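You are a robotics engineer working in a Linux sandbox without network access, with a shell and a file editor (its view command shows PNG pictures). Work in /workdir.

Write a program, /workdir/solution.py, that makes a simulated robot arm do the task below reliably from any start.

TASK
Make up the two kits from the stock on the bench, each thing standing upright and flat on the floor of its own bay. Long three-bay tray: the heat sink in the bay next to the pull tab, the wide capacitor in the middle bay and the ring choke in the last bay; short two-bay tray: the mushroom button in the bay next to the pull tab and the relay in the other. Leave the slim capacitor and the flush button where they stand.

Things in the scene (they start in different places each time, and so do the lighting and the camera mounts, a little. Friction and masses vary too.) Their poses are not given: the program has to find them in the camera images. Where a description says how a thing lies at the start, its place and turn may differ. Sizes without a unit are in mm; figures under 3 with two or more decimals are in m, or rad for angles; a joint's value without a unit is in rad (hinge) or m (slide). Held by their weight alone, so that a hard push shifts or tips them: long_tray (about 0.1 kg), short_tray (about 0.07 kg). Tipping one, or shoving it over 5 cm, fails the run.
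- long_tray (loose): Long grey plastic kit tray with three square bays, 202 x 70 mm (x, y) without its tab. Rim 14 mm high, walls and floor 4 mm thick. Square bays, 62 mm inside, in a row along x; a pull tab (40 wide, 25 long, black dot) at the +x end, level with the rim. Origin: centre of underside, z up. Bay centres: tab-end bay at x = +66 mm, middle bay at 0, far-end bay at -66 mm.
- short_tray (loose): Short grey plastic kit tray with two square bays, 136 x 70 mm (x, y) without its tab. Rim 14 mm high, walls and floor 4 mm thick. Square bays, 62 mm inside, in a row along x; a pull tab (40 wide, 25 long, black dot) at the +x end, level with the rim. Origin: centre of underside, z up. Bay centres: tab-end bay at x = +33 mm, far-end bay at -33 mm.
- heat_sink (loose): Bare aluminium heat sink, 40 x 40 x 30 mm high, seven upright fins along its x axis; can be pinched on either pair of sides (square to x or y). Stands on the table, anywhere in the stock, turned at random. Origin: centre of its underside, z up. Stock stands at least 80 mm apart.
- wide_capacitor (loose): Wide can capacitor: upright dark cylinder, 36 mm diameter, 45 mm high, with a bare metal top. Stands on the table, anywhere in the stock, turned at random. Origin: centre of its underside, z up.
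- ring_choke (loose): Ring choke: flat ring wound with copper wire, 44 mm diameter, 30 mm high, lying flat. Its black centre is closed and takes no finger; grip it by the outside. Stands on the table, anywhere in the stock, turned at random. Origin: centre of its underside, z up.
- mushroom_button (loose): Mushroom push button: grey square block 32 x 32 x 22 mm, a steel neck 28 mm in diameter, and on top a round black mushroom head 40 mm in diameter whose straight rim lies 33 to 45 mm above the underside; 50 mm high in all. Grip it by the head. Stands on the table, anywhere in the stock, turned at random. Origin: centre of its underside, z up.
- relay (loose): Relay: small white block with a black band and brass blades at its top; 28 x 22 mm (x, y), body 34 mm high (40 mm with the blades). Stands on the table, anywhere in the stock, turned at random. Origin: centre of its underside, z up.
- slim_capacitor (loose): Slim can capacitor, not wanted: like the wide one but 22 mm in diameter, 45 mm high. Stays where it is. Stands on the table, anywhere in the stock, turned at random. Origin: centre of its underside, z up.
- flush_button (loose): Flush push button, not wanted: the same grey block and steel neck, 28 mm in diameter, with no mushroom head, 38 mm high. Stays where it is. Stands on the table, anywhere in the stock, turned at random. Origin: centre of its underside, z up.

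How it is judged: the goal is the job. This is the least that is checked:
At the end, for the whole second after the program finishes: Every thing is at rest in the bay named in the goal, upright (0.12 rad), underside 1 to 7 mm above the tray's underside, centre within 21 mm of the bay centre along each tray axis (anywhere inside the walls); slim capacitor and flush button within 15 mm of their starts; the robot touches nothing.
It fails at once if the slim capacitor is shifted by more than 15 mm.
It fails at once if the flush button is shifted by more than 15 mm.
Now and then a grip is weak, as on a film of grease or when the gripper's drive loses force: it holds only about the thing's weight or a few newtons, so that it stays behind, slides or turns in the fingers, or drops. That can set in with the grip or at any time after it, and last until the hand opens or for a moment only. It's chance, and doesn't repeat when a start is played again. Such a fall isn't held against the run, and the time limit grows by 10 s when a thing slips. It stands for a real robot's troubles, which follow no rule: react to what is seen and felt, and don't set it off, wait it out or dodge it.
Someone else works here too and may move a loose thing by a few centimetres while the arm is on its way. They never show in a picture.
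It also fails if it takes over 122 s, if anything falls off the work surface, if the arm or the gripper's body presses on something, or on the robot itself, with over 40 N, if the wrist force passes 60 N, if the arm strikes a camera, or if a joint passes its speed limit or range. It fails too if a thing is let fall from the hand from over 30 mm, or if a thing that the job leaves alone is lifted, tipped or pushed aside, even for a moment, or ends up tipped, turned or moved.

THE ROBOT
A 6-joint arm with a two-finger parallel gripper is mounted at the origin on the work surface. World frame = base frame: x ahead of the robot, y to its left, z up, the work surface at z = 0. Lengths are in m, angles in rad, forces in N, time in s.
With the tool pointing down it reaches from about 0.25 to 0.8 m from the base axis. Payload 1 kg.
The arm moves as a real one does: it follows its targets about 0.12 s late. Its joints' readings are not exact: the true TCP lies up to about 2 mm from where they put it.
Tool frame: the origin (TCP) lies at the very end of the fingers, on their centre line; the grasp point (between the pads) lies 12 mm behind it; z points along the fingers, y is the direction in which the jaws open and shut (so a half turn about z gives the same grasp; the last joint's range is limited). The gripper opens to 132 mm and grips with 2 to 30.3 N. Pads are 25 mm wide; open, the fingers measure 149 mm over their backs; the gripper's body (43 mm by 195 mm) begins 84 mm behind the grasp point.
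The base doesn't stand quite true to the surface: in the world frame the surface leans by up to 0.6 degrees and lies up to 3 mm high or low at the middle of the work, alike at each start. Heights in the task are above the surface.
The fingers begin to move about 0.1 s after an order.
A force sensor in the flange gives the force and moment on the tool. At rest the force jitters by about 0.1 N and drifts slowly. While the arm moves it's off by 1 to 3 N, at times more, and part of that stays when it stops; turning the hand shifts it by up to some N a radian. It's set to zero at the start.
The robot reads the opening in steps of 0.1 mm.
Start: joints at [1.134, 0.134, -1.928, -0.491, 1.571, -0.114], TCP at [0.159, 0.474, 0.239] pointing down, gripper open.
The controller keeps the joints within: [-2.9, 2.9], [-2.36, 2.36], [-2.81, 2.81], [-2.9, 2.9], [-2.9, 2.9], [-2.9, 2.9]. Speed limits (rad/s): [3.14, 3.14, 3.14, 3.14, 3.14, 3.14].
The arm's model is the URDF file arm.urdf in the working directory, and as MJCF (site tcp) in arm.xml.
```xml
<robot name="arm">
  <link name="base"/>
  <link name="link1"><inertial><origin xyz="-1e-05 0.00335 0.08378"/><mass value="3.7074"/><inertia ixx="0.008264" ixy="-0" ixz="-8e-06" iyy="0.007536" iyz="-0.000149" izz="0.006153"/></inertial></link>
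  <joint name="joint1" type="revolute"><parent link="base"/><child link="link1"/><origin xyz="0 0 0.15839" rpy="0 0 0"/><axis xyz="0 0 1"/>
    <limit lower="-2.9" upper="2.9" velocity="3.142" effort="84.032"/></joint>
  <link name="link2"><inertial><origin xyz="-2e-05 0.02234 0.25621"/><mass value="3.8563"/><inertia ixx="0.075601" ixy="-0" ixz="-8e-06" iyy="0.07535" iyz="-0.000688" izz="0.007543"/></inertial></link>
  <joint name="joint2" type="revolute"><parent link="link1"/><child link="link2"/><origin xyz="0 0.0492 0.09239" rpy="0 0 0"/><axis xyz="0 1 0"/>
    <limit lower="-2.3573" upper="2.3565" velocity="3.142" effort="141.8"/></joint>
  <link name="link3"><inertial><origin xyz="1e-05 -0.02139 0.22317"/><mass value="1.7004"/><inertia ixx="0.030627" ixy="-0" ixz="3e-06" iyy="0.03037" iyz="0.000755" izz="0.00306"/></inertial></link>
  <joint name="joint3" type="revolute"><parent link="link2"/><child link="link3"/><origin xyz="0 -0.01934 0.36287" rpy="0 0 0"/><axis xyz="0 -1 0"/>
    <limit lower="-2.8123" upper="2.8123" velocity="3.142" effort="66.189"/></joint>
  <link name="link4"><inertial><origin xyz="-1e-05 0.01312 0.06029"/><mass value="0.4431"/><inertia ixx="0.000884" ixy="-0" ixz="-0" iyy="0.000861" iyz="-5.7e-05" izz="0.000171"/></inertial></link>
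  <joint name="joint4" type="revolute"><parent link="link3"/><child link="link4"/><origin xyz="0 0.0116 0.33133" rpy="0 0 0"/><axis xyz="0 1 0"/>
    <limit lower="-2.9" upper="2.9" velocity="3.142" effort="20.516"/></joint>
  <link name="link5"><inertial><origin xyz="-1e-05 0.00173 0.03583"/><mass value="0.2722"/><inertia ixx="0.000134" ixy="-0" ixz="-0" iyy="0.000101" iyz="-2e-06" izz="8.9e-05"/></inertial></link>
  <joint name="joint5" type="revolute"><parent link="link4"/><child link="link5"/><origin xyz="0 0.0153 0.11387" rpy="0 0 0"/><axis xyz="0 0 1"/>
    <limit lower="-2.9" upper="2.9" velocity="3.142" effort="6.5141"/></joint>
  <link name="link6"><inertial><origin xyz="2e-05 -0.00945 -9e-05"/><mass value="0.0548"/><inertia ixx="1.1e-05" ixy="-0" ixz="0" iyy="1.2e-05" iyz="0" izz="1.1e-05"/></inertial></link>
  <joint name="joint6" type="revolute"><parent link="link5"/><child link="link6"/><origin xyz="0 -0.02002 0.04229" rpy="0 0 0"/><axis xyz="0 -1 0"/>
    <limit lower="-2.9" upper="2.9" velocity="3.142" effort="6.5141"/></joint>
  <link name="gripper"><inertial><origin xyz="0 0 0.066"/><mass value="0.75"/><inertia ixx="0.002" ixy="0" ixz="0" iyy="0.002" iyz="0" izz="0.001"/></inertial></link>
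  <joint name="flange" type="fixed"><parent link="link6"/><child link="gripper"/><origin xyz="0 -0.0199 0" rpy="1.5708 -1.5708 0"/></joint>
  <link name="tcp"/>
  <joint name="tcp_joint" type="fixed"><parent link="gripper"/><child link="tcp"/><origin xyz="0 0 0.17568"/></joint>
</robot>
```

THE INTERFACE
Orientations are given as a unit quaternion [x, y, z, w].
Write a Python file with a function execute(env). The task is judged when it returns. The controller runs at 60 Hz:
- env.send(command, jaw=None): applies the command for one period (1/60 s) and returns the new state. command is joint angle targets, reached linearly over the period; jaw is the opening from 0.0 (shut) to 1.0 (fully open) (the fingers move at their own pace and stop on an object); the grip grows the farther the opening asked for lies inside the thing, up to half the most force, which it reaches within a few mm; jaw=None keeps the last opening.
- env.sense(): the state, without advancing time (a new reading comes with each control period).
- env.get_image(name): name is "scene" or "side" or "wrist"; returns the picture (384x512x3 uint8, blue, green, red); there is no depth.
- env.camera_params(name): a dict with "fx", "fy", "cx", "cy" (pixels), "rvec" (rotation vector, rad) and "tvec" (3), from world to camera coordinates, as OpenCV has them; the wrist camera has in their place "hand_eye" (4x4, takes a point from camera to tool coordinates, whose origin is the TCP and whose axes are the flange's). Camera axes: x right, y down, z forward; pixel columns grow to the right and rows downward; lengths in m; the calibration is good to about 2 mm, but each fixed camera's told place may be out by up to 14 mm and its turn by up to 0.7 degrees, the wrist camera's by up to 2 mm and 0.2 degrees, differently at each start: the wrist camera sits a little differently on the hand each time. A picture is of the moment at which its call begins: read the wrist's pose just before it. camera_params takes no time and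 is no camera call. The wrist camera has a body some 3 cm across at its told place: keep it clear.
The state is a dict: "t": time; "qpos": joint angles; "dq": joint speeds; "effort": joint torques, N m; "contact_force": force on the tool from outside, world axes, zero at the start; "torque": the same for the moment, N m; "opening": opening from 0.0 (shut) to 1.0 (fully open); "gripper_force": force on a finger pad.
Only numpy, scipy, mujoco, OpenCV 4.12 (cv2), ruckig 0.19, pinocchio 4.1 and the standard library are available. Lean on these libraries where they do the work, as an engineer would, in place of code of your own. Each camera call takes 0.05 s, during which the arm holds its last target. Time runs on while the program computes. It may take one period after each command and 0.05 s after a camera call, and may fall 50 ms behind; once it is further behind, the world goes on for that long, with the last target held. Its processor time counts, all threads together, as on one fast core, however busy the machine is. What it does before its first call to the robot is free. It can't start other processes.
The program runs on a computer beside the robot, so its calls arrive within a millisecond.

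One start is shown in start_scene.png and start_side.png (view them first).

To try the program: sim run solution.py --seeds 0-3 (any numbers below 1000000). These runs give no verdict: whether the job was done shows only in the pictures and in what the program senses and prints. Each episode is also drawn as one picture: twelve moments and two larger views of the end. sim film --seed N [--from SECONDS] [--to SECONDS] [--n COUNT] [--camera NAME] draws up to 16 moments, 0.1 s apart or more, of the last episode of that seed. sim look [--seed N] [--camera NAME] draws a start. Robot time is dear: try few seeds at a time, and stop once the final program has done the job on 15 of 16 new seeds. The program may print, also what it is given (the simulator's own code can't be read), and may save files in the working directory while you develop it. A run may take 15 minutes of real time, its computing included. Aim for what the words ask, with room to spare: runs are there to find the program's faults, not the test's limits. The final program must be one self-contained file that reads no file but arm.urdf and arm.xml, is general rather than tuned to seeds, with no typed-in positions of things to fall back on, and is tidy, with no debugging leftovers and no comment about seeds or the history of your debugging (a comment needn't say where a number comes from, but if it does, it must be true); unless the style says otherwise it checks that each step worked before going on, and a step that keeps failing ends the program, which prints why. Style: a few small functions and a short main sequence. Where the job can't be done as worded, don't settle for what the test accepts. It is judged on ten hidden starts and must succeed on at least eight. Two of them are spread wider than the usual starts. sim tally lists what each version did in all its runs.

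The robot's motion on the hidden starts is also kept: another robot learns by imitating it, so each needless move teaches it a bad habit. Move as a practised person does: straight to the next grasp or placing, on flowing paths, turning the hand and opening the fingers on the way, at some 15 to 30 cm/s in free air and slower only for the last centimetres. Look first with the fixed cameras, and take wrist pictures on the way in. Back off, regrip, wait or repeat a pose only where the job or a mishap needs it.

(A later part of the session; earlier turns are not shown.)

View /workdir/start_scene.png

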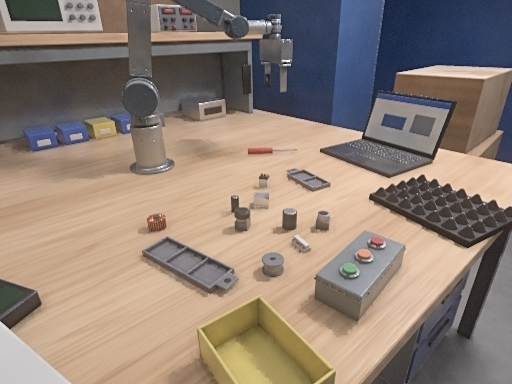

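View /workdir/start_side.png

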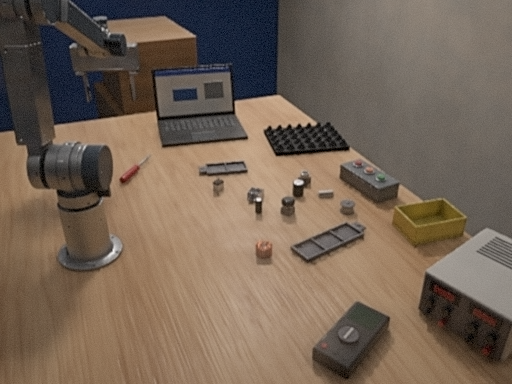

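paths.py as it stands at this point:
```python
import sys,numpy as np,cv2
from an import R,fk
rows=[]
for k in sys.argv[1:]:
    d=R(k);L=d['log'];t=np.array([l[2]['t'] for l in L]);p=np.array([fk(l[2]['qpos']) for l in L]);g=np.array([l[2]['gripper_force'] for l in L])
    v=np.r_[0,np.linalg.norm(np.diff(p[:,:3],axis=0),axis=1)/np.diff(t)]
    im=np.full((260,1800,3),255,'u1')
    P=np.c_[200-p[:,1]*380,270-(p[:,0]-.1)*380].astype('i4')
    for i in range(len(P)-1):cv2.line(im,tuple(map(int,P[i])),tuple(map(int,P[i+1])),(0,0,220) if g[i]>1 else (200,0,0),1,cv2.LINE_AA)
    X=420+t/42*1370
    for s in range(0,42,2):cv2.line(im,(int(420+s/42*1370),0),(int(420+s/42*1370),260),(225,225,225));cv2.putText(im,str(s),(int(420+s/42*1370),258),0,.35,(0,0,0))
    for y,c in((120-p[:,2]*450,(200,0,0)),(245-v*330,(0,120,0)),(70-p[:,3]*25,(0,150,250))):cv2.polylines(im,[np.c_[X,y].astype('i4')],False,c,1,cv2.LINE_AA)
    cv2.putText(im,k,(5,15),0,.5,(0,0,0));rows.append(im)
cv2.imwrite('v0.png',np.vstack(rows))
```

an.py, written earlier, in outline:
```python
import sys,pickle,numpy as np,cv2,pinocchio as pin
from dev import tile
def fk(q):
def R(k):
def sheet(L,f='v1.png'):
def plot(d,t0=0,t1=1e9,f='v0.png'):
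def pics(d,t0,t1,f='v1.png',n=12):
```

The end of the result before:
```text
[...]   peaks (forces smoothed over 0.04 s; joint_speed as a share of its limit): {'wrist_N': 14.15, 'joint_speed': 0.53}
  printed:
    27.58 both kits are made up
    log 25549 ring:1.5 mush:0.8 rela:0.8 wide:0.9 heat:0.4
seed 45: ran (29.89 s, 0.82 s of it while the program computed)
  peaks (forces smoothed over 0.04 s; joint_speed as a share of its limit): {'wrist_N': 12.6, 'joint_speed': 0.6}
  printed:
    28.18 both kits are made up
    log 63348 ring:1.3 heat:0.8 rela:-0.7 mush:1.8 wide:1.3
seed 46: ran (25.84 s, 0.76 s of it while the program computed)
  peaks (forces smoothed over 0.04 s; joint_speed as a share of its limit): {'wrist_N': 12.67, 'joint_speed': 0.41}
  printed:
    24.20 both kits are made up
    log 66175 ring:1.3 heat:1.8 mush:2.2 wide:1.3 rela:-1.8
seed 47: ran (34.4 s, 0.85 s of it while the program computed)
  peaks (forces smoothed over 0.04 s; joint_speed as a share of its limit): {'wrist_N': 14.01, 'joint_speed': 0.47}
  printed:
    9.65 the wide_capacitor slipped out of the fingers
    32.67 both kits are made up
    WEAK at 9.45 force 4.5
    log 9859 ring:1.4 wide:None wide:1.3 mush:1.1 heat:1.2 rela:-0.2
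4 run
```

```bash
cd /workdir && python3 paths.py 25549 63348 66175 9859; cat > ends.py <<'E'
import sys,glob,cv2,numpy as np,os
o=[]
for s in sys.argv[1:]:
    f=max(glob.glob('pics/film_*_%s.png'%s),key=os.path.getmtime);im=cv2.imread(f)
    a=im[675:,600:].copy();b=cv2.resize(im[450:675,900:],(600,450),interpolation=cv2.INTER_CUBIC)
    cv2.putText(a,'seed '+s,(5,40),0,.8,(0,255,255),2);o.append(np.vstack([a,b]))
cv2.imwrite('v1.png',np.hstack(o))
E
python3 ends.py 44 45 46 47
```

View /workdir/v0.png

View /workdir/v1.png

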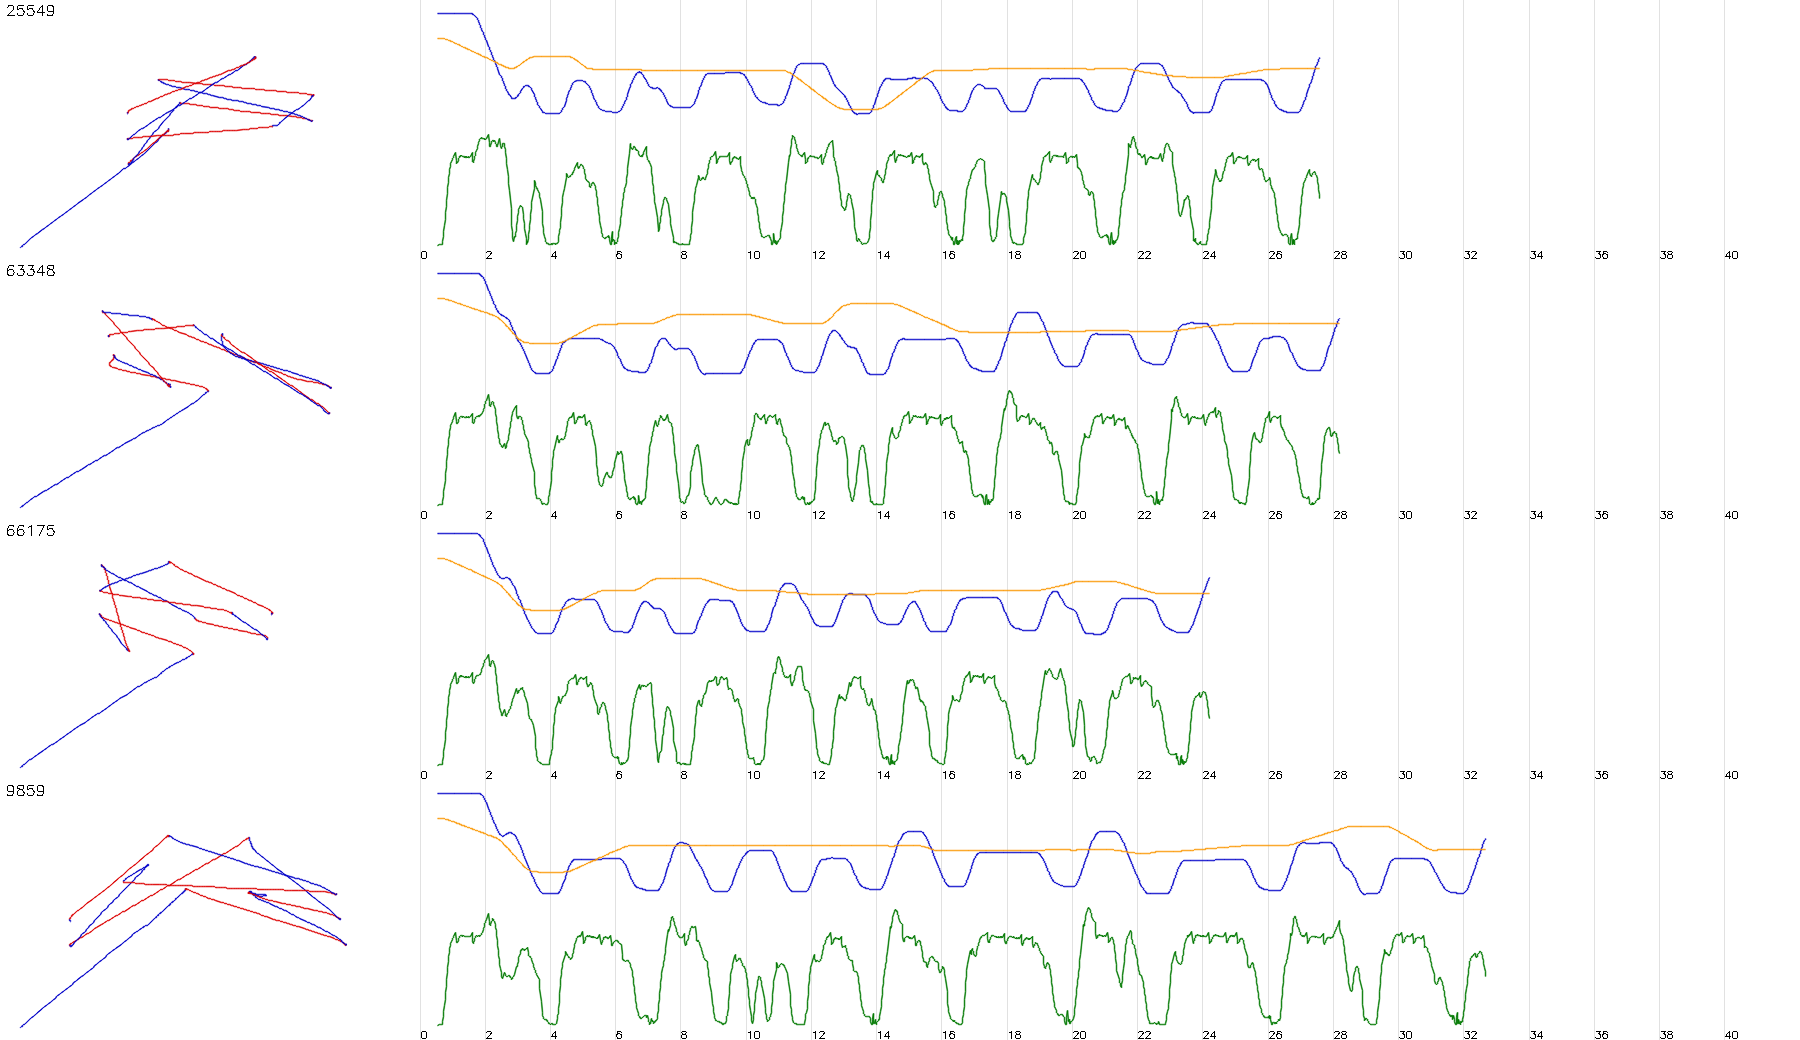

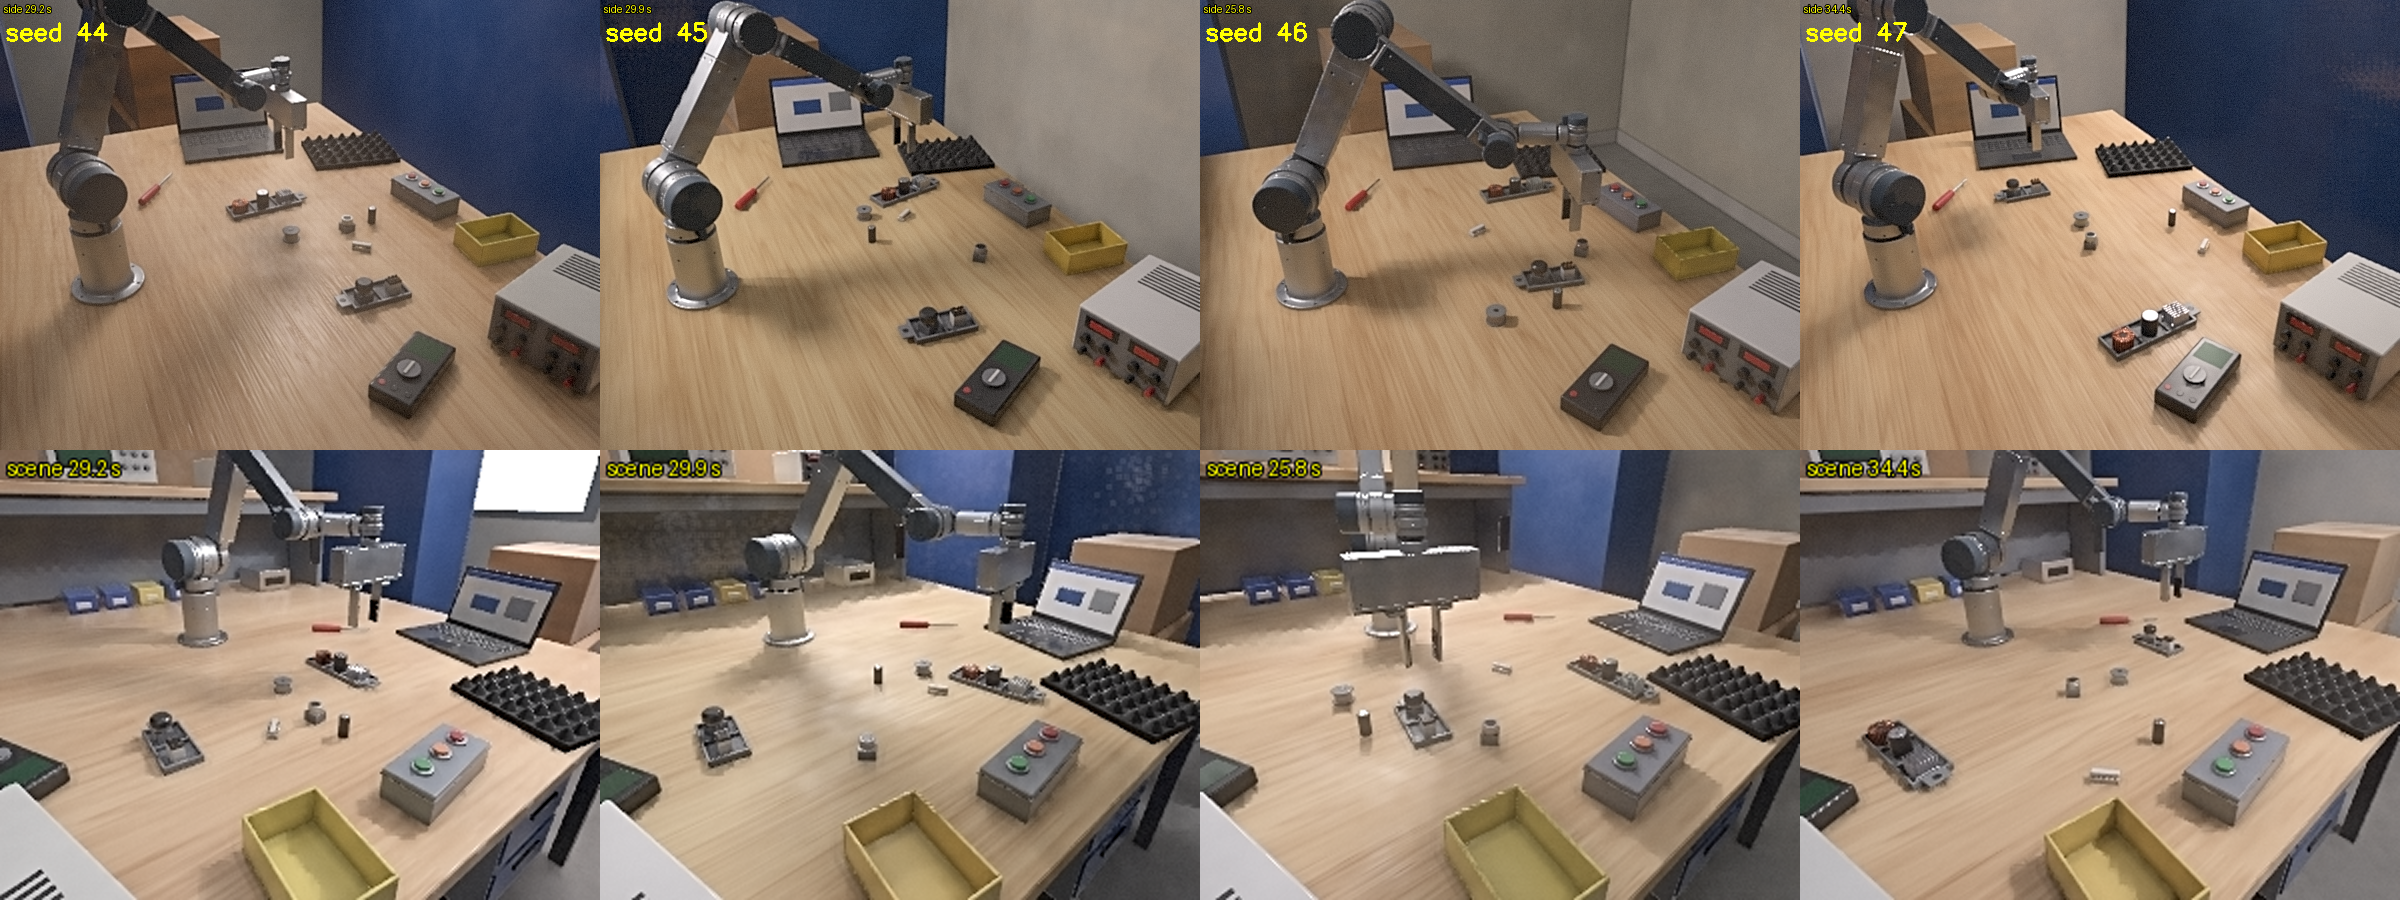

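```bash
cd /workdir && python3 an.py 25549 1.5 4;python3 an.py 25549 6 8; python3 an.py 25549 16.5 18.2; python3 an.py 63348 7 10; python3 an.py 66175 6.3 8; python3 -c "
from an import *
def ts(k,a,b):return [p[1]['t'] for p in R(k)['pics'] if a<p[1]['t']<b][:4]
sheet([(25549,ts(25549,2,4)),(25549,ts(25549,6.2,8)),(63348,ts(63348,7,10)),(63348,ts(63348,8.4,10)),(66175,ts(66175,6.3,8))])"
```

View /workdir/v1.png

```text

1.53 long_:0.16(451,188,3) 
2.03 long_:0.26(450,185,2) 
2.10 ring_:0.62(470,83,0) 
2.38 long_:0.23(451,185,2) 
2.45 spool:0.35(454,4,0) 
2.47 ring_:0.68(470,83,11) 
2.48 slim_:0.27(540,60,60) 
2.73 long_:0.26(450,186,2) 
2.80 mushr:0.52(539,52,0) 
2.82 spool:0.38(455,2,0) 
2.83 ring_:0.63(470,83,11) 
3.08 long_:0.29(447,188,3) 
3.15 mushr:0.56(539,52,0) 
3.17 ring_:0.62(468,84,11) 
3.18 termi:0.10(463,-2,75) 
3.20 spool:0.08(583,6,0) 
3.43 long_:0.31(448,186,3) 
3.50 mushr:0.57(539,53,0) 
3.52 ring_:0.66(468,85,11) 
3.53 termi:0.10(449,12,38) 
3.68 long_:0.19(452,188,3) 
3.75 mushr:0.48(538,54,45) 
3.77 ring_:0.66(469,85,11) 
3.78 spool:0.10(454,34,0) ['reach', ['ring_choke'], True] 

6.37 long_:0.17(449,188,3) 
6.43 B-ring_:0.65(380,188,11) 
6.87 long_:0.23(449,184,3) 
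6.93 spool:0.63(457,2,0) 
6.95 mushr:0.52(540,51,0) 
6.97 termi:0.12(592,-6,90) 
7.22 long_:0.17(449,187,2) 
7.28 mushr:0.57(540,50,0) 
7.30 flush:0.89(602,-19,0) 
7.32 slim_:0.18(462,15,15) 
7.33 relay:0.69(601,107,90) 
7.57 long_:0.09(450,187,2) 
7.63 mushr:0.50(541,51,45) 
7.65 flush:0.81(602,-18,0) 
7.67 relay:0.70(600,108,90) 
7.68 flush:0.16(488,20,0) 
7.70 long_:0.06(451,187,2) 
7.77 mushr:0.50(541,50,45) 
7.78 flush:0.83(602,-18,0) 
7.80 relay:0.49(600,108,90) 
7.82 wide_:0.10(510,34,45) ['reach', ['mushroom_button'], True] 

16.88 short:0.17(524,-292,178) 
16.95 B-relay:0.55(560,-296,0) 
17.23 short:0.22(524,-290,178) 
17.30 termi:0.58(586,-112,143) 
17.38 short:0.15(526,-290,179) 
17.45 wide_:0.49(478,-191,0) termi:0.30(587,-113,135) 
17.73 short:0.17(527,-288,180) 
17.80 wide_:0.66(480,-192,0) 
17.82 flush:0.33(572,-125,0) 
17.98 short:0.12(527,-287,180) 
18.05 wide_:0.61(480,-193,0) flush:0.23(571,-126,0) ['reach', ['wide_capacitor'], True] 

7.17 long_:0.23(614,241,14) 
7.23 B-ring_:0.66(557,225,8) termi:0.52(557,109,38) 
7.25 relay:0.16(485,172,140) 
7.27 slim_:0.19(650,154,60) 
7.52 long_:0.15(612,241,14) 
7.58 spool:0.49(457,155,0) 
7.60 heat_:0.20(480,80,36) 
7.62 termi:0.58(558,110,38) 
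7.63 flush:0.24(650,128,0) 
7.87 long_:0.06(611,240,14) 
7.93 spool:0.78(455,155,0) 
7.95 heat_:0.65(477,78,36) 
7.97 termi:0.60(558,110,38) 
7.98 slim_:0.33(430,31,30) 
8.22 long_:0.06(611,240,14) 
8.28 spool:0.82(455,156,0) 
8.30 heat_:0.71(482,82,36) 
8.32 slim_:0.55(431,30,30) 
8.33 termi:0.58(557,109,38) 
8.57 spool:0.65(456,156,0) heat_:0.54(480,81,36) 
8.63 termi:0.54(557,111,38) 
8.65 spool:0.58(456,156,0) heat_:0.43(482,75,36) 
8.72 termi:0.54(557,111,38) 
8.97 spool:0.56(455,156,0) heat_:0.45(481,81,36) 
9.03 termi:0.60(558,110,38) 
9.25 spool:0.54(455,155,0) heat_:0.46(481,81,36) 
9.32 termi:0.59(558,111,38) ['reach', ['heat_sink'], True] 
9.57 ['grip', ['heat_sink', 0.04], True] 
9.95 spool:0.69(456,156,0) termi:0.59(558,111,38) 

6.65 long_:0.17(627,264,-1) 
6.72 B-ring_:0.65(564,265,8) 
7.00 long_:0.10(627,265,-1) 
7.07 heat_:0.74(467,187,116) 
7.35 long_:0.05(627,265,-1) 
7.42 heat_:0.82(467,188,116) 
7.70 long_:0.05(627,265,-1) 
7.77 heat_:0.80(468,187,116) 
7.78 long_:0.05(627,268,1) 
7.85 heat_:0.69(467,187,116) ['reach', ['heat_sink'], True]
```

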